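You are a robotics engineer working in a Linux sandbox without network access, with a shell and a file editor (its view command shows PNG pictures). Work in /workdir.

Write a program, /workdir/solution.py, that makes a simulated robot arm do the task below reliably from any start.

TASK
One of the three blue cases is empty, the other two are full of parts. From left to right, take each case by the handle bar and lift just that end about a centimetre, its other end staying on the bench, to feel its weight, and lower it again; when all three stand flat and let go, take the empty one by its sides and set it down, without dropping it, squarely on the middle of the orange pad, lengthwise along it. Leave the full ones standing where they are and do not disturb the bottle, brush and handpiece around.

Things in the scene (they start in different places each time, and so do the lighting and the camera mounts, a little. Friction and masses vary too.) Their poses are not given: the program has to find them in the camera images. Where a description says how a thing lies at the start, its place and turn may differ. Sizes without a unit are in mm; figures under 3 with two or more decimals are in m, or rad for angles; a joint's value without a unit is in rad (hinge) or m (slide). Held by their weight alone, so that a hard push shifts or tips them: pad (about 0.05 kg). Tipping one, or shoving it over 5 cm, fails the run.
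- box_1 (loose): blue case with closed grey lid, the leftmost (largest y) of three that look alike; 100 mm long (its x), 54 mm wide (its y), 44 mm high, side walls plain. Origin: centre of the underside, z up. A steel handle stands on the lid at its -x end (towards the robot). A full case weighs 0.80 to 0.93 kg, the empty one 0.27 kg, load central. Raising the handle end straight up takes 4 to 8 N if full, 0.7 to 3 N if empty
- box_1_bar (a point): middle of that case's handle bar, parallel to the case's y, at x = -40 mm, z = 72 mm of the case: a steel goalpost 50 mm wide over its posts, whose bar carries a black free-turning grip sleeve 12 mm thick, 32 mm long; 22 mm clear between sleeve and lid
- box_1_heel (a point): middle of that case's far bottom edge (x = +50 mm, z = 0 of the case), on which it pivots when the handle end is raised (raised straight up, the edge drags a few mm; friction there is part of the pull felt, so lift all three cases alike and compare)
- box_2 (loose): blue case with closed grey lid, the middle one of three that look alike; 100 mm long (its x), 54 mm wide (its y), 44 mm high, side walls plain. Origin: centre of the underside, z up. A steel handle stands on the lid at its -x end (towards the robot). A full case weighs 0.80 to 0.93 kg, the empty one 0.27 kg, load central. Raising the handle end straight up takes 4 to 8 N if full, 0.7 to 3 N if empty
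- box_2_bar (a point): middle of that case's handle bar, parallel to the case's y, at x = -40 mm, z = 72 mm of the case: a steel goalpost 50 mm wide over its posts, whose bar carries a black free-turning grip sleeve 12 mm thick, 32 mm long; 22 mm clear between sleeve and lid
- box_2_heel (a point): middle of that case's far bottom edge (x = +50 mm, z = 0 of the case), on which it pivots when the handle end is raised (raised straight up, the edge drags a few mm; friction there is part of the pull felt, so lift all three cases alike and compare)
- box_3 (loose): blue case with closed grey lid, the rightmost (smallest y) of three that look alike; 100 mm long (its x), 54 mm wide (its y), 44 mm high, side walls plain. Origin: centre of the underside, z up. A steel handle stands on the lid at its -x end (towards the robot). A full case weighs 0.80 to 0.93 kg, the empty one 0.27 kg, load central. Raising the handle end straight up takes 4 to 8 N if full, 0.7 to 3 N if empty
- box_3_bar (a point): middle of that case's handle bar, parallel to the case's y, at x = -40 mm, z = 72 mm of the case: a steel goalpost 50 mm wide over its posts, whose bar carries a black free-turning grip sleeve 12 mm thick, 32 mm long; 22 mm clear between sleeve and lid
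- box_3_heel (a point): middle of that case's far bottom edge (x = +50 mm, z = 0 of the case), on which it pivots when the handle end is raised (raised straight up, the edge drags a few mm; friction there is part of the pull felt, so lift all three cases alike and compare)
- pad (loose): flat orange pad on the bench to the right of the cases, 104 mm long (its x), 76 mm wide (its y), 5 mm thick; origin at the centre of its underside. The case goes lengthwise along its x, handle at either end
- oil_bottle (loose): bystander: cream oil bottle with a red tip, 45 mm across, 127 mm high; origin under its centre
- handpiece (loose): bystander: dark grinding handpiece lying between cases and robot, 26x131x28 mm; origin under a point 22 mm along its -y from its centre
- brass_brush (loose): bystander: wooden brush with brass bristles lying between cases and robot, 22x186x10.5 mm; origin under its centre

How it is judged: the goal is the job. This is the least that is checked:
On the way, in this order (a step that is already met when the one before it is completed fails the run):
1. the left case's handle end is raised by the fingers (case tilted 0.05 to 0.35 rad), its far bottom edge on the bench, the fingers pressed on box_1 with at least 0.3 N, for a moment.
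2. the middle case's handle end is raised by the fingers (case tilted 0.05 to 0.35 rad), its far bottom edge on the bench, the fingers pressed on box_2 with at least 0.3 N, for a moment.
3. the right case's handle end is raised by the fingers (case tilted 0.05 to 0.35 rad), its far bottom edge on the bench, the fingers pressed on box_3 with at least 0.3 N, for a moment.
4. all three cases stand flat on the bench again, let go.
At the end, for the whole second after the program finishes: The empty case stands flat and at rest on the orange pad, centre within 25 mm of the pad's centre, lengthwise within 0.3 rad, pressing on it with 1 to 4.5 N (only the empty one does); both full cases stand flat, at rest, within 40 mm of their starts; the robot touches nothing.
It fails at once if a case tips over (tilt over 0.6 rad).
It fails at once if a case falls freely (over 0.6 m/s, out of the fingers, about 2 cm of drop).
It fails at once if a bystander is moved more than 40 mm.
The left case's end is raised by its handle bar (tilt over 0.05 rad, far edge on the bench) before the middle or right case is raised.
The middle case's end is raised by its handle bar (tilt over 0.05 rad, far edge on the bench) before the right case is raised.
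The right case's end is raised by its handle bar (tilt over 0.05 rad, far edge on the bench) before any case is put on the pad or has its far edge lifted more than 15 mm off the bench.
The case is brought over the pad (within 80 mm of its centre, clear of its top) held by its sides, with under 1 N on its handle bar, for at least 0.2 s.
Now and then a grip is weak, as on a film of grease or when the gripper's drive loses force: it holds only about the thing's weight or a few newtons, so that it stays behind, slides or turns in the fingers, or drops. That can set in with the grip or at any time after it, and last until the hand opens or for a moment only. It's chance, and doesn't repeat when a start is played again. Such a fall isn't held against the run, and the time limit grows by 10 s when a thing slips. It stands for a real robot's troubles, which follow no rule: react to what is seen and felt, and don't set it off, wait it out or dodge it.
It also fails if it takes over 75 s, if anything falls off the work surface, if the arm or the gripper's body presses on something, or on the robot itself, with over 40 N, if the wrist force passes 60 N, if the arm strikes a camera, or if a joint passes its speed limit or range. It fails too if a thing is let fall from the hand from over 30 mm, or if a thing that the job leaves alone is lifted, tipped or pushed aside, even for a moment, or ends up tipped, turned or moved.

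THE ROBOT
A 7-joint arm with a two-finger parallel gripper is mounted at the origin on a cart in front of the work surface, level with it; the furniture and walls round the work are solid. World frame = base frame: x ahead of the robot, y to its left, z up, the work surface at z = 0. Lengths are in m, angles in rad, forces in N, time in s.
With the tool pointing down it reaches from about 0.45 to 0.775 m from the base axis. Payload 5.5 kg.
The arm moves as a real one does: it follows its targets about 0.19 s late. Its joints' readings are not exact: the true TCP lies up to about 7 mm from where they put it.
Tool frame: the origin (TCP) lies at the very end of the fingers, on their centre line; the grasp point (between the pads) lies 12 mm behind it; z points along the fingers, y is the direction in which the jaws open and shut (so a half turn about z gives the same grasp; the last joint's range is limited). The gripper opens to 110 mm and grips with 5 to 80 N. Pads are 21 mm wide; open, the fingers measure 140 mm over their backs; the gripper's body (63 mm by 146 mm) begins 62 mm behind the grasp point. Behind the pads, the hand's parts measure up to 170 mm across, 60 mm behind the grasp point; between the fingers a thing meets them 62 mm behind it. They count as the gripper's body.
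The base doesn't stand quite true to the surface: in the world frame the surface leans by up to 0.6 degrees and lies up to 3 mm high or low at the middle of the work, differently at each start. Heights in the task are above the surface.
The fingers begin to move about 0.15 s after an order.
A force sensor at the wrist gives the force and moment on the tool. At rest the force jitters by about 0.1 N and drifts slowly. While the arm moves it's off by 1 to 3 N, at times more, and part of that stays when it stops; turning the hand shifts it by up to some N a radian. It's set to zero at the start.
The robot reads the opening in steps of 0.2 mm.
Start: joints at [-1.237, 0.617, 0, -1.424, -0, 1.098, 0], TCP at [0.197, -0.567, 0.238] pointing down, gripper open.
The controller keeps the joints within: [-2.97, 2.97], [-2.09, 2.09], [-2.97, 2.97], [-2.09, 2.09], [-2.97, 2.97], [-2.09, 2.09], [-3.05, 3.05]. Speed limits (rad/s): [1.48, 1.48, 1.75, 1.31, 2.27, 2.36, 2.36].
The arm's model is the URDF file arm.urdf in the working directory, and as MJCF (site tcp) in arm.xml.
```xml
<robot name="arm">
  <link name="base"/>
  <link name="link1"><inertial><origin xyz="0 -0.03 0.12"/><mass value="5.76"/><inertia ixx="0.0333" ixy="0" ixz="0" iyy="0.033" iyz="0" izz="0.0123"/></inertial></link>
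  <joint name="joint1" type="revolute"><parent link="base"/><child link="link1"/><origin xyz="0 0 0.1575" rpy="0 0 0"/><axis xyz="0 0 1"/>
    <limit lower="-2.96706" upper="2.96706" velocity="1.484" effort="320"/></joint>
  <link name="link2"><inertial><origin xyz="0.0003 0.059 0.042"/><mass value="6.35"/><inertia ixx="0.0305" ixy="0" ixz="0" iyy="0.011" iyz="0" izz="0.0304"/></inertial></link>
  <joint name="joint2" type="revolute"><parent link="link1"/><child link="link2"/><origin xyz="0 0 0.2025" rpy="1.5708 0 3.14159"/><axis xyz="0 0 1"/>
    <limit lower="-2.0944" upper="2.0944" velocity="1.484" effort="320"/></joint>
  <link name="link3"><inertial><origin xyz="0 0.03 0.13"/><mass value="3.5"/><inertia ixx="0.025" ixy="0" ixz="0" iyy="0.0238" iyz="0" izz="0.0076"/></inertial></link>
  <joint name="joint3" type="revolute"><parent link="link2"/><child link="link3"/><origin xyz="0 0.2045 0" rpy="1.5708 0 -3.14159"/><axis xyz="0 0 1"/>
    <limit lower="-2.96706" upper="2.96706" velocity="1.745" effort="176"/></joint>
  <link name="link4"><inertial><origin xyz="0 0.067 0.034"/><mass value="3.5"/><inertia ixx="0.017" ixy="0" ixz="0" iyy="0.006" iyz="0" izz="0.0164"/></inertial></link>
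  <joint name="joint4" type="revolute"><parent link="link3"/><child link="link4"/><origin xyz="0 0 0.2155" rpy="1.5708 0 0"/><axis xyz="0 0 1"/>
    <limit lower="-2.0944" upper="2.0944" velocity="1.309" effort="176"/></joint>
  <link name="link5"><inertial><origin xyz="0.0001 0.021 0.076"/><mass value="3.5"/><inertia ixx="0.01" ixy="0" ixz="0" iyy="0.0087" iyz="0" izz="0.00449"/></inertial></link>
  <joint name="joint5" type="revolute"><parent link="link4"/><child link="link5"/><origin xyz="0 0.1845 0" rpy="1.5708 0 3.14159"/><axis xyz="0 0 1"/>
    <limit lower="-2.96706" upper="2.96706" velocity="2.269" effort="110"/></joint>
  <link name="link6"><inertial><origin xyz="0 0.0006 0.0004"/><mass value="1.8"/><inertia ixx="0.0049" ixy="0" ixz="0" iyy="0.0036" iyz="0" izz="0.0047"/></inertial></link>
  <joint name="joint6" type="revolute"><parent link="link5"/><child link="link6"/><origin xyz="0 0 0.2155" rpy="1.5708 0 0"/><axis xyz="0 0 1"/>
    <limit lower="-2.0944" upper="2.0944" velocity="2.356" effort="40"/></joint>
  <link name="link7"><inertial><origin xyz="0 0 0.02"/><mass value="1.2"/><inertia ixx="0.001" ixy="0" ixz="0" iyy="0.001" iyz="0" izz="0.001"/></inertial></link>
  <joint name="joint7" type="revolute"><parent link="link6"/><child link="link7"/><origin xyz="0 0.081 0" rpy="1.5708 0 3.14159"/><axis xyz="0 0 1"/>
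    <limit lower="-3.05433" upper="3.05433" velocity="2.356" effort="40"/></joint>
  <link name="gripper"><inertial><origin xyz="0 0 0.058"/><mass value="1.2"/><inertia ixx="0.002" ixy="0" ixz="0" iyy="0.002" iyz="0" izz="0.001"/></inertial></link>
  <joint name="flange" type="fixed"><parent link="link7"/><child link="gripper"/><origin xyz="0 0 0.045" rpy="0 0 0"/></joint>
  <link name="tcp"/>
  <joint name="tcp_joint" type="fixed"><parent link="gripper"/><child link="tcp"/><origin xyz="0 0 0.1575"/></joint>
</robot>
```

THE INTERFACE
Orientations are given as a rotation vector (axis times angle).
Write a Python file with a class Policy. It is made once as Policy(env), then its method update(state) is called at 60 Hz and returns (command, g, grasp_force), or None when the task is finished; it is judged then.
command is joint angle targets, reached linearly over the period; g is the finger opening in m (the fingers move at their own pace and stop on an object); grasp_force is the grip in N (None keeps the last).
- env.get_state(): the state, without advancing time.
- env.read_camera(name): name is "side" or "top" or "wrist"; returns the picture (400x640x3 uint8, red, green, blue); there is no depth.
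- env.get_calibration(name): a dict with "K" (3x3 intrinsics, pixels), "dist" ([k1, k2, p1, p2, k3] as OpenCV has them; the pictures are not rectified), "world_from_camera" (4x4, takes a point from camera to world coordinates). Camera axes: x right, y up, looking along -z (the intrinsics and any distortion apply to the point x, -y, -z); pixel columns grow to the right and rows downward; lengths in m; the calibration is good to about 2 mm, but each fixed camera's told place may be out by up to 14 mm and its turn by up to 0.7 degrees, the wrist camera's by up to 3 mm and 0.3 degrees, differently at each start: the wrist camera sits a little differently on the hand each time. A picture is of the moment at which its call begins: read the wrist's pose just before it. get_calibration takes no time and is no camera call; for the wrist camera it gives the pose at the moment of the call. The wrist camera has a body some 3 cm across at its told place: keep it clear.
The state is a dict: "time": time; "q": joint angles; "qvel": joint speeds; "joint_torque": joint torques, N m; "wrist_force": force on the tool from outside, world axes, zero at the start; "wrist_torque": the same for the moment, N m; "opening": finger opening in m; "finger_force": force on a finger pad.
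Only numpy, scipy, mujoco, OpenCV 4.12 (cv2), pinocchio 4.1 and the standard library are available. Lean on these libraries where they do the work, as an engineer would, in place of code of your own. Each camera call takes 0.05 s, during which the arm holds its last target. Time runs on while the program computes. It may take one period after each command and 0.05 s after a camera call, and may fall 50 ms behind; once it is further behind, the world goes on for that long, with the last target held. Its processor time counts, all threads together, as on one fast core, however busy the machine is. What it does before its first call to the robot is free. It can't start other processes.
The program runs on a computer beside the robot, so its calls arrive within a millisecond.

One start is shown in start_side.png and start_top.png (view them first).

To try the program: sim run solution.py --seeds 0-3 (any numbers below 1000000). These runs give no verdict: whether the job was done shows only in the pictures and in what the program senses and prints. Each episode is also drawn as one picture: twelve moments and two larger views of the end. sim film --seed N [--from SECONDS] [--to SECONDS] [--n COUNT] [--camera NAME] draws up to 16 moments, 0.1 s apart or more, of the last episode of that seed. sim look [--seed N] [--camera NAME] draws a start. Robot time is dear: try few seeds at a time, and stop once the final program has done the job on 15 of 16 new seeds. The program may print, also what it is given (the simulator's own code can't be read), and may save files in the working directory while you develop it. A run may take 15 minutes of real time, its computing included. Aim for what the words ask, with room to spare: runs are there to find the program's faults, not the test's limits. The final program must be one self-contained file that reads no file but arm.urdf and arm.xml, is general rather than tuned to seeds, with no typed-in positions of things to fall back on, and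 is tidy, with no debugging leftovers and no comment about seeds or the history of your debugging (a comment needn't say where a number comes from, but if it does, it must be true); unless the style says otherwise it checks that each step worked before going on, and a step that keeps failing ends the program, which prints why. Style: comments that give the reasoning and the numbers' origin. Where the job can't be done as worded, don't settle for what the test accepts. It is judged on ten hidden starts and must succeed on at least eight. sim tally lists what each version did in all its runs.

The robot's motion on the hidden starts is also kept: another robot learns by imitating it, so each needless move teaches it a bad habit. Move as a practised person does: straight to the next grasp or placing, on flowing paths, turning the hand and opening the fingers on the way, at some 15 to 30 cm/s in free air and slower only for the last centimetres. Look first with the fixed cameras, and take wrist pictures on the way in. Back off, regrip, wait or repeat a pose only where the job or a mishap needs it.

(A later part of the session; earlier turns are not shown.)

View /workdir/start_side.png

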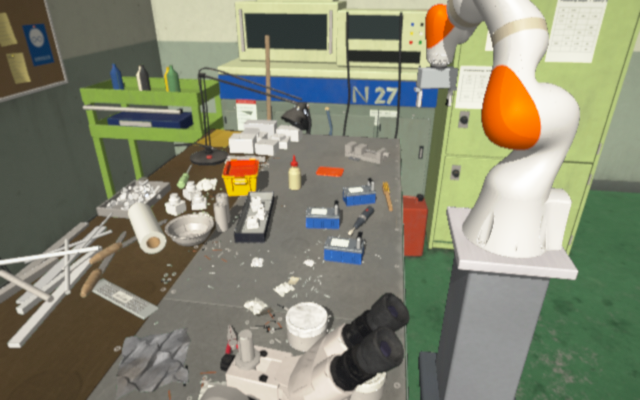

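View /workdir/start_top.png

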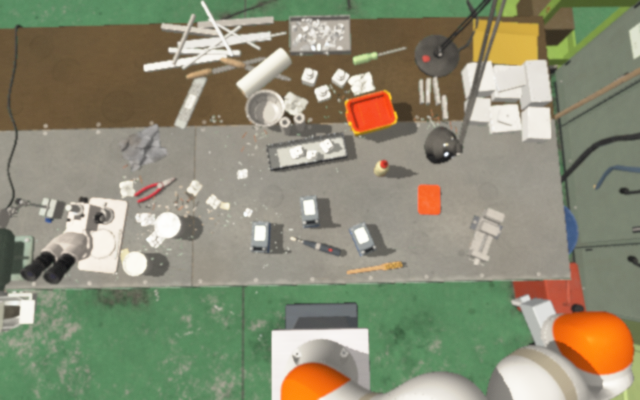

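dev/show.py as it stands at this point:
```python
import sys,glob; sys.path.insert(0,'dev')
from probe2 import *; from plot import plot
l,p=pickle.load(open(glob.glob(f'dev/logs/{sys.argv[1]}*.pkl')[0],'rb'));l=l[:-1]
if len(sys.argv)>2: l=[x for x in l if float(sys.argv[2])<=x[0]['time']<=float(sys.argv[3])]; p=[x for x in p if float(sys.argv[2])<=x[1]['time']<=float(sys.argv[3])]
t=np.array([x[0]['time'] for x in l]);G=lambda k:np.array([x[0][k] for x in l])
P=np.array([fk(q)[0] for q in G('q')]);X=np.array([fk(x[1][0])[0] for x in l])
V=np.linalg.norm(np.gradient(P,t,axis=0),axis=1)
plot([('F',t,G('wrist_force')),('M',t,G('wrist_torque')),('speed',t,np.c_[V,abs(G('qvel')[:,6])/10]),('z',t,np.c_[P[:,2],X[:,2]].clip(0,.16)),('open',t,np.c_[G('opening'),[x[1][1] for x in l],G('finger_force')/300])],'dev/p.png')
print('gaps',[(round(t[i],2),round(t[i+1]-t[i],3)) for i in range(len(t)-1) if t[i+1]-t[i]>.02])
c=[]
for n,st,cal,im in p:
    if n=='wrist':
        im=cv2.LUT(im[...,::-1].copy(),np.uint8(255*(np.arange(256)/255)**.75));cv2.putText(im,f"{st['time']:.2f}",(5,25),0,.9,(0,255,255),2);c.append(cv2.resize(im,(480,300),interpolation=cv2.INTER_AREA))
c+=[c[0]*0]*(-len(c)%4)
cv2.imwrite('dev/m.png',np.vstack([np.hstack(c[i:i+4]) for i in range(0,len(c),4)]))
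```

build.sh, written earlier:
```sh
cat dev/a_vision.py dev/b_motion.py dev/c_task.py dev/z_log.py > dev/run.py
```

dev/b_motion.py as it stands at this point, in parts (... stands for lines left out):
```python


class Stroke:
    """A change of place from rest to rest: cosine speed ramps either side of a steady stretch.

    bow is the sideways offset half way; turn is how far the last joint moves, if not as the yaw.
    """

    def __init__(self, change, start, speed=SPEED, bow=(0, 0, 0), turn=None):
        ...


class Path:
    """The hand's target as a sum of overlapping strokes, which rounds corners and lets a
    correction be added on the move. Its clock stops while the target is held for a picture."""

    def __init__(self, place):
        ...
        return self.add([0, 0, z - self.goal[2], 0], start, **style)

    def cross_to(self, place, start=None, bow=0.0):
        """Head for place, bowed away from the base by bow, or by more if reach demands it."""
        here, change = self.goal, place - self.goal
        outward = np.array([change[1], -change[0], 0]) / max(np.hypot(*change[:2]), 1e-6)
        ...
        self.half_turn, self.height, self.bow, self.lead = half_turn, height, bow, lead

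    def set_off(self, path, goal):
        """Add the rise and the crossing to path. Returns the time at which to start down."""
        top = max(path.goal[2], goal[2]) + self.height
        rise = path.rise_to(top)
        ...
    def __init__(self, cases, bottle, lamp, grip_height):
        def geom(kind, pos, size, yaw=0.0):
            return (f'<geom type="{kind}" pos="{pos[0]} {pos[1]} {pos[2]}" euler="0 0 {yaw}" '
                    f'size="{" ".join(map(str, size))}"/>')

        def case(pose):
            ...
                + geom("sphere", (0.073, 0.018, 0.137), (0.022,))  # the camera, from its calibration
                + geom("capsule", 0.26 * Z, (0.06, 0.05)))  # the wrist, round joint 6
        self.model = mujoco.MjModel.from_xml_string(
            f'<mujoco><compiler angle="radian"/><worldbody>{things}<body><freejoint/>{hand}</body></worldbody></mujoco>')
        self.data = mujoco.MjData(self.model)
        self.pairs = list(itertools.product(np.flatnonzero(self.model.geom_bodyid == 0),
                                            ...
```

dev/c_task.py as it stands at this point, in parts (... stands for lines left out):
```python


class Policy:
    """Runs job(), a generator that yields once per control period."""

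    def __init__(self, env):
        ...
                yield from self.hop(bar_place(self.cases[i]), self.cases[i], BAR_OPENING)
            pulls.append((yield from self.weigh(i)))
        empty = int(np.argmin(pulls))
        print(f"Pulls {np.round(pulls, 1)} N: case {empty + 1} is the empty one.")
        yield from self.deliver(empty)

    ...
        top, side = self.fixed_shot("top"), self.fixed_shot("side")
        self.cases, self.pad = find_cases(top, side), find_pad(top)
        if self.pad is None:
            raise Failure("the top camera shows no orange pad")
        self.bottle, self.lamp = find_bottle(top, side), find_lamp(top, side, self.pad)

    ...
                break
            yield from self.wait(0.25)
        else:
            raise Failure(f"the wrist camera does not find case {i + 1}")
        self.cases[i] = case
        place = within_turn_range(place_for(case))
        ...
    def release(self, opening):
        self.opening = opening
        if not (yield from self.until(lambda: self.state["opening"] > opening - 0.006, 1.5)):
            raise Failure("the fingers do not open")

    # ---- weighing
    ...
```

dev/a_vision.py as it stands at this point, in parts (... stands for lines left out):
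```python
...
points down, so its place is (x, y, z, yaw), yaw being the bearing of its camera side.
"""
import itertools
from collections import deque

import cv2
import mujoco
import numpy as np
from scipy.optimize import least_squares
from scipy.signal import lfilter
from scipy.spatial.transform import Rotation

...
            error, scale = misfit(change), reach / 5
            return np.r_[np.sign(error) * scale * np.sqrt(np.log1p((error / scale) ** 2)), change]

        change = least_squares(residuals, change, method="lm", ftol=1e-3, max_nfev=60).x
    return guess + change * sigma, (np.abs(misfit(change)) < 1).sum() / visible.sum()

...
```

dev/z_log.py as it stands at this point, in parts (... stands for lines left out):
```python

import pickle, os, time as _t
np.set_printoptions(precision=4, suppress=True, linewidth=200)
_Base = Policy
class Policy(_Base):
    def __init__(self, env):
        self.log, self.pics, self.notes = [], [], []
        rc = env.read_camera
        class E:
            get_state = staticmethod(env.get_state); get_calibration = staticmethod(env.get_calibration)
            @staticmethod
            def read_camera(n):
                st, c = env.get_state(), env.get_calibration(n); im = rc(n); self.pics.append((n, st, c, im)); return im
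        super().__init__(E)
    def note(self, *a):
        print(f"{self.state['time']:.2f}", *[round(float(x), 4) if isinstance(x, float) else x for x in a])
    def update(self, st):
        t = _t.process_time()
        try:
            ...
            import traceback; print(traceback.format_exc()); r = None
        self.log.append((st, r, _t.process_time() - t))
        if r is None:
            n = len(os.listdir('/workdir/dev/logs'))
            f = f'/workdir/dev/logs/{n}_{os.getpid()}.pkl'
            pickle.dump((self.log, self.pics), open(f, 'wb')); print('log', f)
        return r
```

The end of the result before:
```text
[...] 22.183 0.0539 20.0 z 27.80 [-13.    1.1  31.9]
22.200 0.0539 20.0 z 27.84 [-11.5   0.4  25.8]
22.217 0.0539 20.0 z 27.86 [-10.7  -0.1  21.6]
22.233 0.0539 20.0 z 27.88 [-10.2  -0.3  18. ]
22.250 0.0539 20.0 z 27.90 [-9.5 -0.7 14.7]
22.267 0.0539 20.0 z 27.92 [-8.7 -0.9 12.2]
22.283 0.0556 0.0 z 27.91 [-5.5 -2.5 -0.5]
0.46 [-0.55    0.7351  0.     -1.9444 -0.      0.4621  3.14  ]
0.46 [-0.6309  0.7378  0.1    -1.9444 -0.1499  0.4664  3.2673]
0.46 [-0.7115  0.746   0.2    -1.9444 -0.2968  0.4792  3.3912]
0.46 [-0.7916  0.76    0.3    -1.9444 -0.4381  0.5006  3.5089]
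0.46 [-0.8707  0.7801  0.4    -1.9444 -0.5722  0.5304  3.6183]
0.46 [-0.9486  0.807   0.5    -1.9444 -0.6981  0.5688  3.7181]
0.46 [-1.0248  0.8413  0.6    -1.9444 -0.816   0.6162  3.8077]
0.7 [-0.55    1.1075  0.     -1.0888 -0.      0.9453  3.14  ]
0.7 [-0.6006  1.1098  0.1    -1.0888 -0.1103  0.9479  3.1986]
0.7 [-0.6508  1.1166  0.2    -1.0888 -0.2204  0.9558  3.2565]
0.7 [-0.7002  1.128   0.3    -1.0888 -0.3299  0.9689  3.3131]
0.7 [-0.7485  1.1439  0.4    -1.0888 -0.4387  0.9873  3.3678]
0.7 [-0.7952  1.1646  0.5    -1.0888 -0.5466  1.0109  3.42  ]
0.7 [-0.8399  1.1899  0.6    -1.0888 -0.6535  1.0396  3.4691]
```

```bash
cd /workdir; cat > dev/b_motion.py <<'E'


# ------------------------------------------------------------------------------ motion

PERIOD = 1 / 60
# Fitted to recorded moves: 0.095 s of the arm's 0.19 s lag is a first-order lag. Leading the
# target by that much velocity cancels it, so the arm comes to rest without a long tail.
LEAD, LAG = 0.095, 0.09
SPEED, ACCELERATION = 0.27, 1.2  # of the TCP in free air
TURN_SPEED = 1.7  # of joint 7
JOINT_SPEED_LIMITS = np.array([1.48, 1.48, 1.75, 1.31, 2.27, 2.36, 2.36])
NEAREST_REACH = 0.47  # paths stay this far from the base axis; the arm's reach ends near 0.45
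TOOL_FROM_HAND = np.diag([-1.0, 1, -1, 1])  # the hand frame has x towards the camera and z up


def wrist_turn(place):
    """Joint 7's angle with the hand down and the elbow upright: the yaw joint 1 does not give."""
    return np.arctan2(place[1], place[0]) - place[3]


def nearest_turn(place, reference):
    """place with whole turns added to its yaw: within the wrist's range, and nearest reference."""
    options = [place + [0, 0, 0, k * 2 * np.pi] for k in range(-2, 3)]
    return min((option for option in options if abs(wrist_turn(option)) < 3.25),
               key=lambda option: abs(option[3] - reference[3]))


class Arm:
    """Kinematics from arm.xml, and the joint targets last sent."""

    SOLVED = [0, 1, 3, 4, 5, 6]  # joint 3, the elbow's swivel, is chosen apart

    def __init__(self, q):
        self.model = mujoco.MjModel.from_xml_path("arm.xml")
        self.data = mujoco.MjData(self.model)
        self.site = self.model.site("tcp").id
        self.q, self.swivel = np.array(q), q[2]

    def tool(self, q):
        self.data.qpos[:] = q
        mujoco.mj_kinematics(self.model, self.data)
        T = np.eye(4)
        T[:3, :3] = self.data.site_xmat[self.site].reshape(3, 3)
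        T[:3, 3] = self.data.site_xpos[self.site]
        return T

    def follow(self, place, goal):
        """The next joint targets for the hand at place, on its way to goal."""
        # Joint 7 stops short of half a turn. By the model, each radian of swivel gives it at
        # least 0.55 rad more, so the elbow eases over ahead of a goal that needs this.
        turn, q = wrist_turn(goal), self.q.copy()
        self.swivel += (-np.sign(turn) * max(abs(turn) - 2.95, 0) / 0.55 - self.swivel) * PERIOD / 0.22
        q[2] += (self.swivel - q[2]) * PERIOD / 0.22
        target, jacobian = frame(np.r_[place, 0, 0]) @ TOOL_FROM_HAND, np.zeros((6, 7))
        for _ in range(2):  # Newton steps; the last targets are a close start
            T = self.tool(q)
            mujoco.mj_comPos(self.model, self.data)
            mujoco.mj_jacSite(self.model, self.data, jacobian[:3], jacobian[3:], self.site)
            twist = Rotation.from_matrix(target[:3, :3] @ T[:3, :3].T).as_rotvec()
            error = np.r_[target[:3, 3] - T[:3, 3], twist]
            q[self.SOLVED] += np.linalg.lstsq(jacobian[:, self.SOLVED], error, rcond=1e-3)[0]
        step = 0.92 * JOINT_SPEED_LIMITS * PERIOD
        low, high = self.model.jnt_range.T
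        self.q = np.clip(np.clip(q, self.q - step, self.q + step), low + 0.015, high - 0.015)
        return self.q


class Stroke:
    """A change of place from rest to rest: cosine speed ramps either side of a steady stretch.

    bow is the sideways offset half way; turn is how far joint 7 moves, if not as far as the yaw.
    """

    def __init__(self, change, start, speed=SPEED, bow=(0, 0, 0), turn=None):
        self.change, self.start, self.bow = np.asarray(change, float), start, np.r_[bow, 0]
        # The length of a shallow parabola, or the turn's equivalent if that takes longer.
        length = max(np.hypot(np.linalg.norm(self.change[:3]), 2.3 * np.linalg.norm(bow)),
                     abs(self.change[3] if turn is None else turn) * speed / TURN_SPEED)
        self.ramp = np.clip(np.sqrt(np.pi * length / (2 * ACCELERATION)), 0.15, 0.35)
        self.duration = self.ramp + max(length / speed, self.ramp)

    @property
    def end(self):
        return self.start + self.duration

    def run_up(self, t):
        """Distance covered t seconds into a ramp up to unit speed."""
        inside = np.clip(t, 0, self.ramp)
        return (inside / 2 - self.ramp / (2 * np.pi) * np.sin(np.pi * inside / self.ramp)
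                + np.maximum(t - self.ramp, 0))

    def at(self, time):
        t, steady = np.asarray(time)[..., None] - self.start, self.duration - self.ramp
        done = (self.run_up(t) - self.run_up(t - steady)) / steady
        return done * self.change + 4 * done * (1 - done) * self.bow


class Path:
    """The hand's target as a sum of overlapping strokes, which rounds corners and lets a
    correction be added on the move. Its clock stops while the target is held for a picture."""

    def __init__(self, place):
        self.origin, self.strokes, self.clock = np.array(place, float), [], 0.0

    @property
    def goal(self):
        return self.origin + sum(stroke.change for stroke in self.strokes)

    @property
    def end(self):
        return max([stroke.end for stroke in self.strokes], default=self.clock)

    @property
    def velocity(self):
        return (self.at(self.clock) - self.at(self.clock - PERIOD)) / PERIOD

    def at(self, time):
        return self.origin + sum(stroke.at(time) for stroke in self.strokes)

    def advance(self):
        self.origin = self.origin + sum(s.change for s in self.strokes if s.end <= self.clock)
        self.strokes = [s for s in self.strokes if s.end > self.clock]
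        self.clock += PERIOD
        return self.at(self.clock) + LEAD * self.velocity

    def add(self, change, start=0.0, **style):
        """Add a stroke that begins at start, or now if that is past."""
        self.strokes.append(Stroke(change, max(start, self.clock), **style))
        return self.strokes[-1]

    def level_to(self, z, start=0.0, **style):
        return self.add([0, 0, z - self.goal[2], 0], start, **style)

    def line_up(self, place):
        """A small correction of x, y and yaw."""
        return self.add((place - self.goal) * [1, 1, 0, 1], speed=0.12)

    def cross_to(self, place, start=0.0, bow=0.0):
        """Head for place, bowed away from the base by bow, or by more if reach demands it."""
        here, change = self.goal, place - self.goal
        outward = np.array([change[1], -change[0], 0]) / max(np.hypot(*change[:2]), 1e-6)
        outward *= np.sign(outward @ here[:3])
        u = np.linspace(0, 1, 21)[:, None]
        nearest = min(NEAREST_REACH, np.hypot(*here[:2]), np.hypot(*place[:2])) - 0.003
        for bow in np.arange(bow, 0.3, 0.005):
            x, y, _ = (here[:3] + u * change[:3] + 4 * u * (1 - u) * bow * outward).T
            if np.hypot(x, y).min() > nearest:
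                break
        return self.add(change, start, bow=bow * outward, turn=wrist_turn(place) - wrist_turn(here))

    def brake(self):
        """Give up the strokes and slow to rest: the second half of a stroke at the present speed."""
        coast = Stroke(self.velocity * 0.2, self.clock - 0.2)
        coast.ramp, coast.duration = 0.2, 0.4
        self.origin, self.strokes = self.at(self.clock) - coast.change / 2, [coast]

    def stop_at(self, z):
        """Give up the strokes at once, at height z: for when the hand has met something."""
        self.origin, self.strokes = self.at(self.clock), []
        self.origin[2] = z


class Route(NamedTuple):
    """One way to carry the case: up, across and down, with the corners rounded."""

    half_turn: bool  # puts the handle at the pad's far end, and the camera on the robot's side
    height: float
    bow: float
    wait: float  # share of the rise that is over before the crossing begins

    def set_off(self, path, goal):
        """Add the rise and the crossing to path. Returns the time at which to start down."""
        top = max(path.goal[2], goal[2]) + self.height
        rise = path.level_to(top)
        cross = path.cross_to(np.r_[goal[:2], top, goal[3]], rise.start + self.wait * rise.duration, self.bow)
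        return max(cross.end - (1 - self.wait) * rise.duration, rise.end)


class Clearance:
    """Distances, by MuJoCo, from the hand (and the case in it) to the tall things on the bench."""

    MARGIN = 0.025  # wanted; covers the centimetre or so to which bottle and lamp are known

    def __init__(self, cases, bottle, lamp, opening, held=None):
        def geom(kind, pos, size, yaw=0.0):
            return (f'<geom type="{kind}" pos="{" ".join(map(str, pos))}" euler="0 0 {yaw}" '
                    f'size="{" ".join(map(str, size))}"/>')

        def case(pose):  # its body, and a slab for the handle
            return (geom("box", apply(frame(pose), CASE[2] / 2 * Z), CASE / 2, pose[3])
                    + geom("box", apply(frame(pose), BAR - 0.011 * Z), (0.007, 0.025, 0.018), pose[3]))

        things = "".join(map(case, cases))
        if bottle is not None:  # in the pictures it is full width to 0.7 of its height, then a cap
            things += geom("cylinder", bottle, (BOTTLE_RADIUS, 0.7 * BOTTLE_HEIGHT))
            things += geom("cylinder", bottle, (0.6 * BOTTLE_RADIUS, BOTTLE_HEIGHT))
        if lamp is not None:  # a sphere fits the shade only roughly, hence the extra centimetre
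            things += geom("sphere", lamp, (LAMP_RADIUS + 0.01,))
        fingers = (FINGER_HALF_WIDTH, opening / 2 + FINGER_THICKNESS, PALM_DEPTH / 2)
        hand = (geom("box", PALM_DEPTH / 2 * Z, fingers)
                + geom("box", (PALM_DEPTH + 0.043) * Z, (*PALM_HALF, 0.043))  # up to the flange
                + geom("sphere", (0.073, 0.018, 0.137), (0.022,))  # the camera, at its told place
                + geom("capsule", 0.26 * Z, (0.06, 0.05))  # the wrist, round joint 6
                + ("" if held is None else case(held)))
        self.model = mujoco.MjModel.from_xml_string(
            f'<mujoco><compiler angle="radian"/>'
            f'<worldbody>{things}<body><freejoint/>{hand}</body></worldbody></mujoco>')
        self.data = mujoco.MjData(self.model)
        self.pairs = np.argwhere(self.model.geom_bodyid[:, None] < self.model.geom_bodyid)

    def at(self, place):
        """The least distance with the hand at place, MARGIN at most."""
        self.data.qpos[:] = *place[:3], np.cos(place[3] / 2), 0, 0, np.sin(place[3] / 2)
        mujoco.mj_kinematics(self.model, self.data)
        a, b = self.data.geom_xpos[self.pairs.T]
        near = np.linalg.norm(a - b, axis=1) < self.model.geom_rbound[self.pairs].sum(1) + self.MARGIN
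        return min([mujoco.mj_geomDistance(self.model, self.data, i, j, self.MARGIN, None)
                    for i, j in self.pairs[near]], default=self.MARGIN)
E
cat > dev/c_task.py <<'E'


# -------------------------------------------------------------------------------- task

HOVER = 0.112  # TCP over the bench between cases: 3 cm clear of the handles, label in full view
LOOKOUT = 0.18  # TCP height for a wider view
BAR_GRIP_HEIGHT = BAR[2] - GRASP_DEPTH - 0.002  # a little deep, leaving room for a slip
SIDE_GRIP_HEIGHT = 0.017  # pads on the walls above the load, the palm 1 cm over the handles
BAR_OPENING, SIDE_OPENING = 0.040, 0.072
# Holds several times a full case's 8 N pull, yet slides before a jam can reach the 60 N limit.
GRIP_FORCE = 15.0
LIFT, TILT = 0.010, 0.117  # the bar's rise, and the case's tilt that gives it
ATTEMPTS = 4

# How far a guessed pose may be out (x, y, z, yaw, pitch, roll), and the share of edge points
# that must then agree with the picture.
STANDING = np.array([0.005, 0.005, 0.008, 0.08, 0.008, 0.008])
HANDLED = np.array([0.005, 0.005, 0.005, 0.05, 0.08, 0.02])
FALLEN = np.array([0.008, 0.008, 0.015, 0.10, 0.10, 0.10])
GOOD_FIT = 0.6


class Dropped(Exception):
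    """The case has left the fingers."""


def level(pose):
    return np.r_[pose[:4], 0, 0]


def tilted(case, tilt):
    """The transform of a standing case once it has pivoted on its heel."""
    return frame(level(case)) @ frame([*HEEL, 0, tilt, 0]) @ frame([*-HEEL, 0, 0, 0])


def bar_place(case, tilt=0.0):
    """The hand on the bar, jaws along the case, camera to the right."""
    return np.r_[apply(tilted(case, tilt), BAR) + (BAR_GRIP_HEIGHT - BAR[2]) * Z, case[3] - np.pi / 2]


def side_place(case, shift=0.0):
    """The hand round the case, shift from its middle, camera over the end without the handle."""
    return np.r_[apply(frame(case), np.array([shift, 0, SIDE_GRIP_HEIGHT])), case[3]]


def standing_place(target, held):
    """The hand's place that stands a case, held at that pose in the hand, on the pose target.

    A case that hangs askew levels itself about the grasp point as it is set down.
    """
    pivot = (SIDE_GRIP_HEIGHT + GRASP_DEPTH) * Z
    yaw = target[3] - held[3]
    return np.r_[target[:3] - apply(frame([0, 0, 0, yaw, 0, 0]), apply(frame(held), pivot) - pivot), yaw]


class Policy:
    """Runs job(), a generator that yields once per control period."""

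    def __init__(self, env):
        self.env, self.state = env, env.get_state()
        self.arm = Arm(self.state["q"])
        self.path = Path(pose_of(self.hand())[:4])
        self.opening, self.force = self.state["opening"], GRIP_FORCE
        self.mount_error = np.zeros(3)  # of the wrist camera's told place, in the tool frame
        self.forces = deque(maxlen=18)  # the last 0.3 s of wrist force
        self.cases = self.pad = self.bottle = self.lamp = None
        self.steps = self.job()

    def update(self, state):
        self.state = state
        self.forces.append(state["wrist_force"])
        try:
            next(self.steps)
        except StopIteration:
            return None
        except Failure as failure:
            self.say(f"Giving up: {failure}.")
            return None
        return self.arm.follow(self.path.advance(), self.path.goal), self.opening, self.force

    def job(self):
        self.survey()
        yield from self.fly_in()
        pulls = [(yield from self.weigh(0))]
        for i in (1, 2):
            yield from self.hop(bar_place(self.cases[i]), self.cases[i][2] + HOVER, BAR_OPENING)
            pulls.append((yield from self.weigh(i)))
        # By the masses given, the pulls should be 1.5 N for the empty case and 4.5 to 5.3 N for
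        # a full one. If the lightest two are not well apart, feel both once more.
        if np.diff(np.sort(pulls))[0] < 1.2:
            for i in sorted(np.argsort(pulls)[:2], reverse=True):
                yield from self.hop(bar_place(self.cases[i]), self.cases[i][2] + HOVER, BAR_OPENING)
                pulls[i] = yield from self.weigh(i)
            if np.diff(np.sort(pulls))[0] < 0.6:
                raise Failure(f"no case is clearly the lightest (pulls {np.round(pulls, 1)} N)")
        empty = int(np.argmin(pulls))
        self.say(f"Pulls {np.round(pulls, 1)} N: case {empty + 1} is the empty one.")
        yield from self.deliver(empty)

    def say(self, text):
        print(f"{self.state['time']:.1f} s: {text}")

    # ---- sensing

    def hand(self):
        return self.arm.tool(self.state["q"]) @ TOOL_FROM_HAND

    def fixed_shot(self, name):
        return Shot(self.env.read_camera(name), self.env.get_calibration(name))

    def wrist_shot(self):
        """A wrist picture with the fingers and the palm masked; self.state is of its moment."""
        self.state, calibration = self.env.get_state(), self.env.get_calibration("wrist")
        shot, hand = Shot(self.env.read_camera("wrist"), calibration), self.hand()
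        shot.T[:3, 3] -= (hand @ TOOL_FROM_HAND)[:3, :3] @ self.mount_error
        inner, wide = self.state["opening"] / 2 - 0.002, FINGER_HALF_WIDTH + 0.002
        for side in (1, -1):
            outer = side * (inner + FINGER_THICKNESS + 0.005)
            shot.hide(apply(hand, corners((-wide, side * inner, -0.002), (wide, outer, PALM_DEPTH))))
        shot.hide(apply(hand, corners((*-PALM_HALF, PALM_DEPTH), (*PALM_HALF, PALM_DEPTH))))
        return shot

    def mean_force(self, seconds):
        count = round(seconds / PERIOD)
        for _ in range(count):
            yield
        return np.mean(list(self.forces)[-count:], axis=0)

    def pushed_up(self, force):
        """Has the hand just met something below? Judged against the last moments, as the sensor
        drifts, and with more margin at speed, as it is noisier then."""
        upward = np.array(self.forces)[:, 2]
        return upward[-1] - np.median(upward) > force + 25 * np.linalg.norm(self.path.velocity[:3])

    def survey(self):
        top, side = self.fixed_shot("top"), self.fixed_shot("side")
        self.cases, self.pad = find_cases(top, side), find_pad(top)
        if self.pad is None:
            raise Failure("the top camera shows no orange pad")
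        self.bottle, self.lamp = find_bottle(top, side), find_lamp(top, side, self.pad)

    def calibrate_mount(self, shot):
        """Find the wrist camera's true place on the hand from where it shows the open fingers."""
        tool = self.hand() @ TOOL_FROM_HAND
        shot.hidden[:] = 0
        error, share = fit_edges(shot, lambda eye: finger_edges(self.state["opening"]), np.zeros(6),
                                 np.repeat([0.003, 1e-4], 3), reaches=(12, 5, 3), base=tool)
        if share > 0.8:
            self.mount_error = error[:3]
            shot.T[:3, 3] -= tool[:3, :3] @ self.mount_error

    def look_at_pad(self, shot, sigma):
        """Refine the pad's pose, if the picture shows it well."""
        for guess in (self.pad, find_pad(shot)):
            if guess is not None and np.linalg.norm(guess[:2] - self.pad[:2]) < 0.06:
                guess = np.r_[guess[:2], self.pad[2], self.pad[3] + wrap(2 * (guess[3] - self.pad[3])) / 2, 0, 0]
                pad, share = fit_edges(shot, pad_edges, guess, sigma)
                if share > 0.85:
                    self.pad = pad
                    return

    def look_for_case(self, shot, i, radius=0.035, spread=0.3, sigma=STANDING):
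        """Update case i's pose from a search within radius and spread (yaw); True if found."""
        last = self.cases[i]
        others = np.array([case[:2] for k, case in enumerate(self.cases) if k != i])
        yaws = last[3] + np.linspace(-spread, spread, 2 * round(spread / 0.1) + 1)
        for _, rough in search_cases(shot, last[:3], (radius, radius), yaws, step=max(0.0015, radius / 50),
                                     gap=0.003, label_contrast=0.3):
            pose, share = fit_edges(shot, case_edges, rough, sigma)
            if share > GOOD_FIT and np.linalg.norm(others - pose[:2], axis=1).min() > 0.025:
                self.cases[i] = pose
                return True
        return False

    @staticmethod
    def best_fit(shot, guesses, base=np.eye(4)):
        """The pose of a case being handled, from the guess that leads to the best fit, or None."""
        best, most = None, GOOD_FIT
        for guess in guesses:
            pose, share = fit_edges(shot, case_edges, guess, HANDLED, base=base)
            if share > most:
                best, most = pose, share
            if most > 0.9:
                break
        return best

    # ---- moving

    def run_to(self, time):
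        while self.path.clock < time:
            yield

    def wait(self, seconds):
        yield from self.run_to(self.path.clock + seconds)

    def until(self, condition, time):
        """Run until the condition holds (True) or the clock reaches time (False)."""
        while not condition():
            if self.path.clock >= time:
                return False
            yield
        return True

    def fly_in(self):
        """Sweep in towards the left case. The sweep passes over the pad: one picture there
        calibrates the wrist camera and shows by how much the top camera's map is out."""
        def pad_in_view():  # ahead of the fingers, in the upper half of the picture
            camera = self.env.get_calibration("wrist")["world_from_camera"]
            _, up, back = apply(np.linalg.inv(camera), self.pad[:3])
            return up > -0.13 * back

        place = bar_place(self.cases[0])
        sweep = self.path.cross_to(np.r_[place[:2], LOOKOUT, place[3]])
        yield from self.until(pad_in_view, sweep.end - 1)
        shot, rough = self.wrist_shot(), self.pad
        self.calibrate_mount(shot)
        self.opening = BAR_OPENING
        self.look_at_pad(shot, STANDING)
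        offset = self.pad[:3] - rough[:3]
        for thing in (*self.cases, self.bottle, self.lamp):
            if thing is not None:
                thing[:3] += offset
        self.path.add(np.r_[offset, 0], speed=0.03)
        yield from self.run_to(sweep.end - 0.25)

    def hop(self, place, z, opening):
        """Up off the last grasp to height z and over place; returns some 5 cm before arriving."""
        rise = self.path.level_to(z)
        cross = self.path.cross_to(nearest_turn(np.r_[place[:2], z, place[3]], self.path.goal), rise.start + 0.15)
        yield from self.wait(0.2)
        self.opening = opening
        yield from self.run_to(max(cross.end - 0.3, rise.end - 0.05))

    def sight(self, i, sigma=STANDING):
        """Locate case i from the end of the approach, or failing that from a halt above it."""
        for radius in (0.035, 0.05, 0.05):
            if self.look_for_case(self.wrist_shot(), i, radius, sigma=sigma):
                return
            self.path.level_to(self.cases[i][2] + LOOKOUT - 0.03)
            yield from self.run_to(self.path.end + LAG)
        raise Failure(f"the wrist camera does not find case {i + 1}")

    def go_down(self, place):
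        """Line up and descend round a thing; returns as the hand arrives."""
        place = nearest_turn(place, self.path.goal)
        line_up = self.path.line_up(place)
        descent = self.path.level_to(place[2], speed=0.22)
        # The fingers must be in line when they reach the handles' height, 2 cm above a bar grip.
        above = max(place[2], BAR_GRIP_HEIGHT) + 0.02 - place[2]
        share_above = np.clip(1 + above / min(descent.change[2], -1e-3), 0.3, 0.8)
        descent.start = max(descent.start, line_up.end - share_above * descent.duration)
        yield from self.run_to(descent.end - 0.1)

    def grip(self, width):
        """Close; True if the fingers press firmly on something of that width.

        They close slowly over the last millimetres, so as not to knock the case, and touch only
        once the arm is at rest: contacts are so stiff that 0.3 mm more travel makes 30 N.
        """
        self.force, start = GRIP_FORCE, self.path.clock
        while self.state["finger_force"] < 0.7 * GRIP_FORCE and self.path.clock < start + 0.9:
            self.opening = max(width + 0.006 - 0.06 * (self.path.clock - start), 0)
            yield
        self.opening = 0.0
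        return self.state["finger_force"] > 0.7 * GRIP_FORCE and abs(self.state["opening"] - width) < 0.004

    def release(self, opening):
        self.opening = opening
        if not (yield from self.until(lambda: self.state["opening"] > opening - 0.008, self.path.clock + 1.5)):
            raise Failure("the fingers do not open")

    # ---- weighing

    def swing(self, case, start, end):
        """Move the hand as the bar moves, from one tilt of the case to another."""
        a, middle, b = (bar_place(case, tilt) for tilt in (start, (start + end) / 2, end))
        return self.path.add(b - a, speed=0.04, bow=(middle - (a + b) / 2)[:3])

    def weigh(self, i):
        """Raise and lower case i's handle end, arriving from above. Returns the pull it takes."""
        rough = self.cases[i]
        yield from self.sight(i)
        for later in self.cases[i + 1:]:  # the map is out by about as much at the next cases
            later[:3] += self.cases[i][:3] - rough[:3]
        for _ in range(ATTEMPTS):
            case, tilt = self.cases[i], 0.0
            yield from self.go_down(bar_place(case))
            if (yield from self.grip(2 * SLEEVE_RADIUS)):
                yield from self.run_to(self.swing(case, 0, TILT).end + 2 * LAG)
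                loaded = yield from self.mean_force(0.2)
                tilt = self.seen_tilt(case)
                yield from self.lower_handle(case, tilt)
            yield from self.release(BAR_OPENING)
            unloaded = yield from self.mean_force(0.12)
            seen = self.look_for_case(self.wrist_shot(), i, radius=0.015, spread=0.1)
            if tilt > 0.7 * TILT:
                # Friction at the heel changes the force on the bar but not its moment about the
                # heel, which is the weight's alone. Give that as the upward pull it amounts to.
                raised = tilted(case, tilt)
                lever, axis = raised[:3, :3] @ (BAR - HEEL), raised[:3, 1]
                return np.cross(lever, unloaded - loaded) @ axis / (np.cross(lever, Z) @ axis)
            self.say(f"The handle of case {i + 1} did not come up with the fingers: gripping again.")
            if not seen:
                yield from self.sight(i)
        raise Failure(f"the handle of case {i + 1} could not be raised")

    def seen_tilt(self, case):
        """The tilt a wrist picture shows, as the bar may have slid in the fingers; 0 if none."""
        pose = self.best_fit(self.wrist_shot(), [pose_of(tilted(case, t)) for t in (TILT, 0, TILT / 2)])
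        if pose is None:
            return 0.0
        rise = apply(frame(pose), BAR)[2] - apply(frame(level(case)), BAR)[2]
        return (pose[4] + TILT * rise / LIFT) / 2  # two readings, each good to about 0.01 rad

    def lower_handle(self, case, tilt):
        """Swing down by as much as the case is up; returns when the fingers should be told to open."""
        lowering = self.swing(case, TILT if tilt > 0.8 * TILT else max(tilt, 0), 0)
        # The fingers start 0.15 s after the order, so just after the lagging arm has arrived.
        if (yield from self.until(lambda: self.pushed_up(8), lowering.end - 0.06)):
            self.path.stop_at(self.hand()[2, 3])

    # ---- delivering

    def deliver(self, i):
        """Bring case i to the pad, taking it up anew from wherever a slip leaves it."""
        yield from self.hop(side_place(self.cases[i]), self.cases[i][2] + HOVER, SIDE_OPENING)
        yield from self.sight(i)
        for _ in range(ATTEMPTS):
            shift, opening = self.choose_side_grip(i)
            self.opening = opening
            route = yield from self.together(self.go_down(side_place(self.cases[i], shift)), self.plan(i, shift))
            try:
                if (yield from self.grip(CASE[1])):
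                    yield from self.while_held(self.carry(i, route))
                yield from self.release(opening)
                if not self.look_for_case(self.wrist_shot(), i, radius=0.02, spread=0.2, sigma=HANDLED):
                    yield from self.find_again(i)
            except Dropped:
                self.say("The case slipped out of the fingers: looking for it.")
                self.path.brake()
                self.cases[i] = np.r_[self.hand()[:2, 3], self.pad[2], self.cases[i][3], 0, 0]
                yield from self.find_again(i)
            offset, turn = self.pad_misfit(self.cases[i])
            if offset < 0.008 and turn < 0.08:
                self.say(f"The case stands on the pad, {1000 * offset:.1f} mm off its middle, turned {turn:.2f} rad.")
                self.path.level_to(max(self.path.goal[2], self.pad[2] + HOVER))
                yield from self.run_to(self.path.end + LAG)
                return
            self.say("The case is not yet square on the pad: taking it again.")
        raise Failure("the empty case could not be stood on the pad")

    def pad_misfit(self, case):
        """How far the case is from standing on the pad's middle, and how far turned or tilted."""
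        offset = np.linalg.norm(case[:3] - self.pad[:3] - PAD[2] * Z)
        return offset, max(abs(wrap(2 * (case[3] - self.pad[3]))) / 2, *np.abs(case[4:]))

    def pad_target(self, half_turn):
        return np.r_[self.pad[:3] + PAD[2] * Z, self.pad[3] + np.pi * half_turn]

    def surroundings(self, i):
        return self.cases[:i] + self.cases[i + 1:], self.bottle, self.lamp

    def choose_side_grip(self, i):
        """(shift, opening): the middle of case i, unless a neighbour leaves the hand no room there."""
        options = []
        for opening in (SIDE_OPENING, 0.064):
            room = Clearance(*self.surroundings(i), opening)
            options += [(min(room.at(side_place(self.cases[i], shift)), 0.005), -abs(shift), opening, shift)
                        for shift in (0, -0.012, 0.012, -0.024, 0.024)]
        gap, _, opening, shift = max(options)
        if gap < 0:
            raise Failure("there is no room for the hand round the empty case")
        return shift, opening

    def plan(self, i, shift):
        """The quickest and lowest route that keeps clear; yields between routes to spread the work.

        The lowest, 45 mm, passes over the handpiece; the others over the cases or the bottle.
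        """
        start, held = side_place(self.cases[i], shift), np.array([-shift, 0, -SIDE_GRIP_HEIGHT, 0, 0, 0])
        start = nearest_turn(start, self.path.goal)
        room = Clearance(*self.surroundings(i), CASE[1], held)
        best, least = None, np.inf
        for style in itertools.product((False, True), (0.045, 0.105, 0.15), (0, -0.05, 0.05), (0.35, 0.7)):
            route, path = Route(*style), Path(start)
            goal = nearest_turn(standing_place(self.pad_target(route.half_turn), held), start)
            path.level_to(goal[2], route.set_off(path, goal))
            cost = path.end + 4 * route.height  # in seconds; height counts as a fall would be longer
            if cost < least:
                gaps = np.array([room.at(place) for place in path.at(np.arange(0, path.end, 0.05))])
                cost += 3 * np.sum((1 - gaps / room.MARGIN) ** 3)
                if cost < least:
                    best, least = route, cost
                yield
        return best

    @staticmethod
    def together(motion, work):
        """Run two generators side by side until both are done; returns work's result."""
        while True:
            next(motion, None)
            try:
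                next(work)
            except StopIteration as done:
                yield
                yield from motion
                return done.value
            yield

    def while_held(self, steps):
        for _ in steps:
            if self.state["opening"] < CASE[1] - 0.008:
                raise Dropped
            yield

    def see_held(self, held):
        """A picture, and the case's pose in the hand: last held, or slid down or turned from it."""
        shot = self.wrist_shot()
        changes = [(0, 0), (-0.008, 0), (-0.016, 0), (0, 0.2), (0, -0.2)]
        guesses = [held + [0, 0, drop, 0, pitch, 0] for drop, pitch in changes]
        return shot, self.best_fit(shot, guesses, self.hand())

    def carry(self, i, route):
        """Take the gripped case to the pad and stand it there, or back if it slips at once."""
        def slipped(seen):
            return seen is None or np.linalg.norm(seen[:3] - held[:3]) > 0.004 or abs(seen[4] - held[4]) > 0.1

        def goal():
            return nearest_turn(standing_place(self.pad_target(route.half_turn), held), self.path.goal)

        held = pose_of(np.linalg.inv(self.hand()) @ frame(self.cases[i]))
        held[[1, 3, 5]] = 0  # the jaws have centred and squared it
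        down = route.set_off(self.path, goal())
        yield from self.wait(0.3)
        _, seen = self.see_held(held)
        if slipped(seen) or self.state["finger_force"] < 0.5 * GRIP_FORCE:
            self.say("The grip is weak: putting the case back.")
            self.path.brake()
            yield from self.run_to(self.path.end + LAG)
            _, seen = self.see_held(held if seen is None else seen)
            yield  # a case that stayed behind has left the fingers by now
            held = held if seen is None else seen
            yield from self.set_down(nearest_turn(standing_place(self.cases[i], held), self.path.goal), held)
            return
        held = seen

        # About 12 cm short of the pad, it shows beside the case: refine both poses once more.
        yield from self.until(lambda: np.linalg.norm(self.hand()[:2, 3] - self.pad[:2]) < 0.125, down)
        shot, seen = self.see_held(held)
        if seen is not None:
            held = seen
        shot.hide(apply(self.hand() @ frame(held), corners(CASE * [-0.55, -0.58, -0.05], CASE * [0.55, 0.58, 1.05])))
        self.look_at_pad(shot, STANDING / 2)
        self.path.line_up(goal())
        # A last look comes 3 cm above the pad, since a case that has slid would land early.
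        descent = self.path.level_to(goal()[2] + 0.03, down)
        yield from self.run_to(descent.end - descent.ramp)
        _, seen = self.see_held(held)
        if seen is not None:
            held = seen
        self.cases[i] = np.r_[self.pad_target(route.half_turn)[:3], goal()[3] + held[3], 0, 0]
        yield from self.set_down(goal(), held)

    def set_down(self, place, held):
        """Lower the case to just above place, then creep on until it is felt to stand."""
        hang = np.abs(np.sin(held[4:])) @ CASE[:2] / 2  # of its lowest corner, if it is askew
        # An askew case is pressed on until it has turned flat in the fingers.
        speed, force = (0.005, 2.5) if hang < 0.004 else (0.015, 10)
        line_up = self.path.line_up(place)
        descent = self.path.level_to(place[2] + hang + 0.0015, speed=0.15)
        descent.start += max(line_up.end - descent.end, 0)
        creep = self.path.level_to(place[2] - 0.008, descent.end - 0.15, speed=speed)
        yield from self.until(lambda: self.pushed_up(force), creep.end)
        self.path.stop_at(self.hand()[2, 3])

    def find_again(self, i):
        """Rise and look all round for the case, which may have bounced and turned as it fell."""
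        self.opening = SIDE_OPENING
        x, y, z = self.cases[i][:3]
        # The camera sees most on its own side of the hand, so the second look is from further back.
        for height, back in ((LOOKOUT, 0.0), (LOOKOUT + 0.08, 0.07)):
            yaw = self.path.goal[3]
            rise = self.path.level_to(z + height)
            self.path.cross_to(np.array([x - back * np.cos(yaw), y - back * np.sin(yaw), z + height, yaw]),
                               rise.end - rise.ramp)
            yield from self.run_to(self.path.end + LAG)
            shot = self.wrist_shot()
            if self.look_for_case(shot, i, radius=0.13, spread=np.pi, sigma=FALLEN):
                break
        else:
            raise Failure("the empty case is not to be seen standing; it may have tipped over")
        if np.abs(self.cases[i][4:]).max() > 0.3:
            raise Failure("the empty case leans too steeply to be taken by its sides")
        offset, turn = self.pad_misfit(self.cases[i])
        if offset > 0.008 or turn > 0.08:
            yield from self.hop(side_place(self.cases[i]), self.cases[i][2] + HOVER, SIDE_OPENING)
            yield from self.sight(i, FALLEN)
E
sed -i 's/^from scipy.signal import lfilter$//; s/^from collections import deque$/from collections import deque\nfrom typing import NamedTuple/' dev/a_vision.py
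python3 - <<'E'
s=open('/workdir/dev/a_vision.py').read()
s=s.replace("least_squares\n\nfrom scipy.spatial","least_squares\nfrom scipy.spatial")
open('/workdir/dev/a_vision.py','w').write(s)
s=open('/workdir/dev/z_log.py').read()
s=s.replace("_Base = Policy\n","""_Base = Policy
_fit = fit_edges
_P = []
def fit_edges(shot, edges_from, guess, sigma, **k):
    pose, share = _fit(shot, edges_from, guess, sigma, **k)
    _P[0].note(edges_from.__name__[:4], pose, f'{share:.2f}', 'd', ((pose - guess) * [1e3, 1e3, 1e3, 1, 1, 1]).round(2))
    return pose, share
""").replace("        rc = env.read_camera","        _P[:] = [self]\n        rc = env.read_camera")
s=s.replace("    def update(self, st):","""    def seen_tilt(self, case):
        r = super().seen_tilt(case); self.note('TILT', r); return r
    def plan(self, i, shift):
        r = yield from super().plan(i, shift); self.note('ROUTE', r, shift, self.opening, 'lamp', self.lamp, 'bottle', self.bottle); return r
    def set_down(self, place, held):
        yield from super().set_down(place, held); self.note('TOUCH mm', 1e3 * (self.hand()[2, 3] - place[2]))
    def note(self, *a):
        self.notes.append(' '.join(map(str, [f"{self.state['time']:.2f}", *[round(float(x), 4) if isinstance(x, float) else x for x in a]])))
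        if a[0] in ('ROUTE', 'TOUCH mm'): print(self.notes[-1])
    def update(self, st):""").replace("print('log', f)","print('log', f); open(f[:-3] + 'txt', 'w').write('\\n'.join(self.notes) + '\\n')")
open('/workdir/dev/z_log.py','w').write(s)
E
sed -i "s/n = len(os.listdir('\/workdir\/dev\/logs'))/n = len([x for x in os.listdir('\/workdir\/dev\/logs') if x.endswith('pkl')])/" dev/z_log.py
sh dev/build.sh; sim run dev/run.py --seeds 7; cat dev/logs/1_*.txt; python3 dev/show.py 1_
```

```text
seed 7: ran (23.73 s, 0.08 s of it while the program computed)
  peaks (forces smoothed over 0.04 s; joint_speed as a share of its limit): {'wrist_N': 22.72, 'joint_speed': 0.64}
  printed:
    14.1 s: Pulls [1.8 5.6 5.3] N: case 1 is the empty one.
    16.38 ROUTE Route(half_turn=True, height=0.105, bow=-0.05, wait=0.35) 0 0.072 lamp [ 0.7205 -0.3813  0.1973] bottle [ 0.7146 -0.2075 -0.0027]
    20.68 TOUCH mm 2.5115
    22.0 s: The case stands on the pad, 3.7 mm off its middle, turned 0.01 rad.
    log /workdir/dev/logs/1_2902.pkl
seed 7 drawn, picture: /workdir/pics/film_4_7.png
1 run
0.87 <lam [-0.0004  0.0011  0.0003 -0.      0.     -0.    ] 1.00 d [-0.38  1.07  0.33 -0.    0.   -0.  ]
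0.87 pad_ [ 0.5965 -0.4053 -0.0027  0.0159 -0.0002 -0.0007] 1.00 d [ 4.54  1.81 -2.73  0.02 -0.   -0.  ]
4.13 case [ 0.43    0.3573  0.0064 -0.2406 -0.0015  0.007 ] 1.00 d [-1.54 -2.98  9.08  0.06 -0.    0.01]
6.17 case [ 0.4308  0.3567  0.0133 -0.2374  0.1106  0.0186] 1.00 d [ 0.42 -0.59  1.09  0.   -0.01  0.02]
6.17 TILT 0.119
7.02 case [ 0.4303  0.3567  0.0073 -0.2379 -0.0042  0.0139] 1.00 d [ 1.77 -2.12  0.96  0.   -0.    0.01]
8.03 case [ 0.4497  0.1813  0.0062  0.4224 -0.0027  0.0003] 1.00 d [-2.31 -0.07 -0.12 -0.08 -0.    0.  ]
9.73 case [0.4508 0.182  0.0115 0.422  0.1032 0.0105] 1.00 d [ 0.81  0.61 -0.52 -0.   -0.01  0.01]
9.73 TILT 0.1045
10.58 case [ 0.4502  0.1815  0.0061  0.4229 -0.0044  0.0084] 0.99 d [ 1.96  1.77 -0.17  0.   -0.    0.01]
11.53 case [ 0.5282 -0.0069  0.0053  0.0397 -0.0035  0.0007] 1.00 d [ 1.   -1.63 -0.9   0.04 -0.    0.  ]
13.25 case [ 0.5293 -0.0065  0.0108  0.0431  0.1069  0.0125] 1.00 d [ 0.71  0.3  -0.4   0.   -0.01  0.01]
13.25 TILT 0.1078
14.10 case [ 0.5287 -0.0066  0.0049  0.042  -0.0047  0.0099] 1.00 d [ 2.   -1.23 -0.41  0.   -0.    0.01]
15.73 case [ 0.4304  0.3562  0.0077 -0.2345  0.0002  0.001 ] 1.00 d [-2.38 -1.5   0.43  0.1   0.    0.  ]
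16.38 ROUTE Route(half_turn=True, height=0.105, bow=-0.05, wait=0.35) 0 0.072 lamp [ 0.7205 -0.3813  0.1973] bottle [ 0.7146 -0.2075 -0.0027]
17.10 case [ 0.      0.     -0.0175 -0.0006 -0.006   0.0027] 1.00 d [ 0.05  0.01 -0.56 -0.   -0.01  0.  ]
19.80 case [ 0.0001  0.0001 -0.0176 -0.0007 -0.006   0.0037] 1.00 d [ 0.04  0.05 -0.11 -0.   -0.    0.  ]
19.80 pad_ [ 0.5927 -0.4067 -0.0004  0.0174 -0.0016  0.0009] 1.00 d [-3.73 -1.42  2.3   0.   -0.    0.  ]
20.23 case [ 0.0001  0.0001 -0.0176 -0.0008 -0.0058  0.0049] 1.00 d [-0.03  0.06 -0.06 -0.    0.    0.  ]
20.68 TOUCH mm 2.5115
21.98 case [ 0.5935 -0.4075  0.0081 -3.1255  0.01    0.0021] 1.00 d [ 0.77 -0.75  3.5  -0.    0.01  0.  ]
gaps [(np.float64(0.0), np.float64(0.2)), (np.float64(0.87), np.float64(0.067)), (np.float64(4.13), np.float64(0.067)), (np.float64(6.17), np.float64(0.067)), (np.float64(7.02), np.float64(0.067)), (np.float64(8.03), np.float64(0.067)), (np.float64(9.73), np.float64(0.067)), (np.float64(10.58), np.float64(0.067)), (np.float64(11.53), np.float64(0.067)), (np.float64(13.25), np.float64(0.067)), (np.float64(14.1), np.float64(0.067)), (np.float64(15.73), np.float64(0.067)), (np.float64(17.1), np.float64(0.067)), (np.float64(19.8), np.float64(0.067)), (np.float64(20.23), np.float64(0.067)), (np.float64(20.9), np.float64(0.067)), (np.float64(21.98), np.float64(0.067))]
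```

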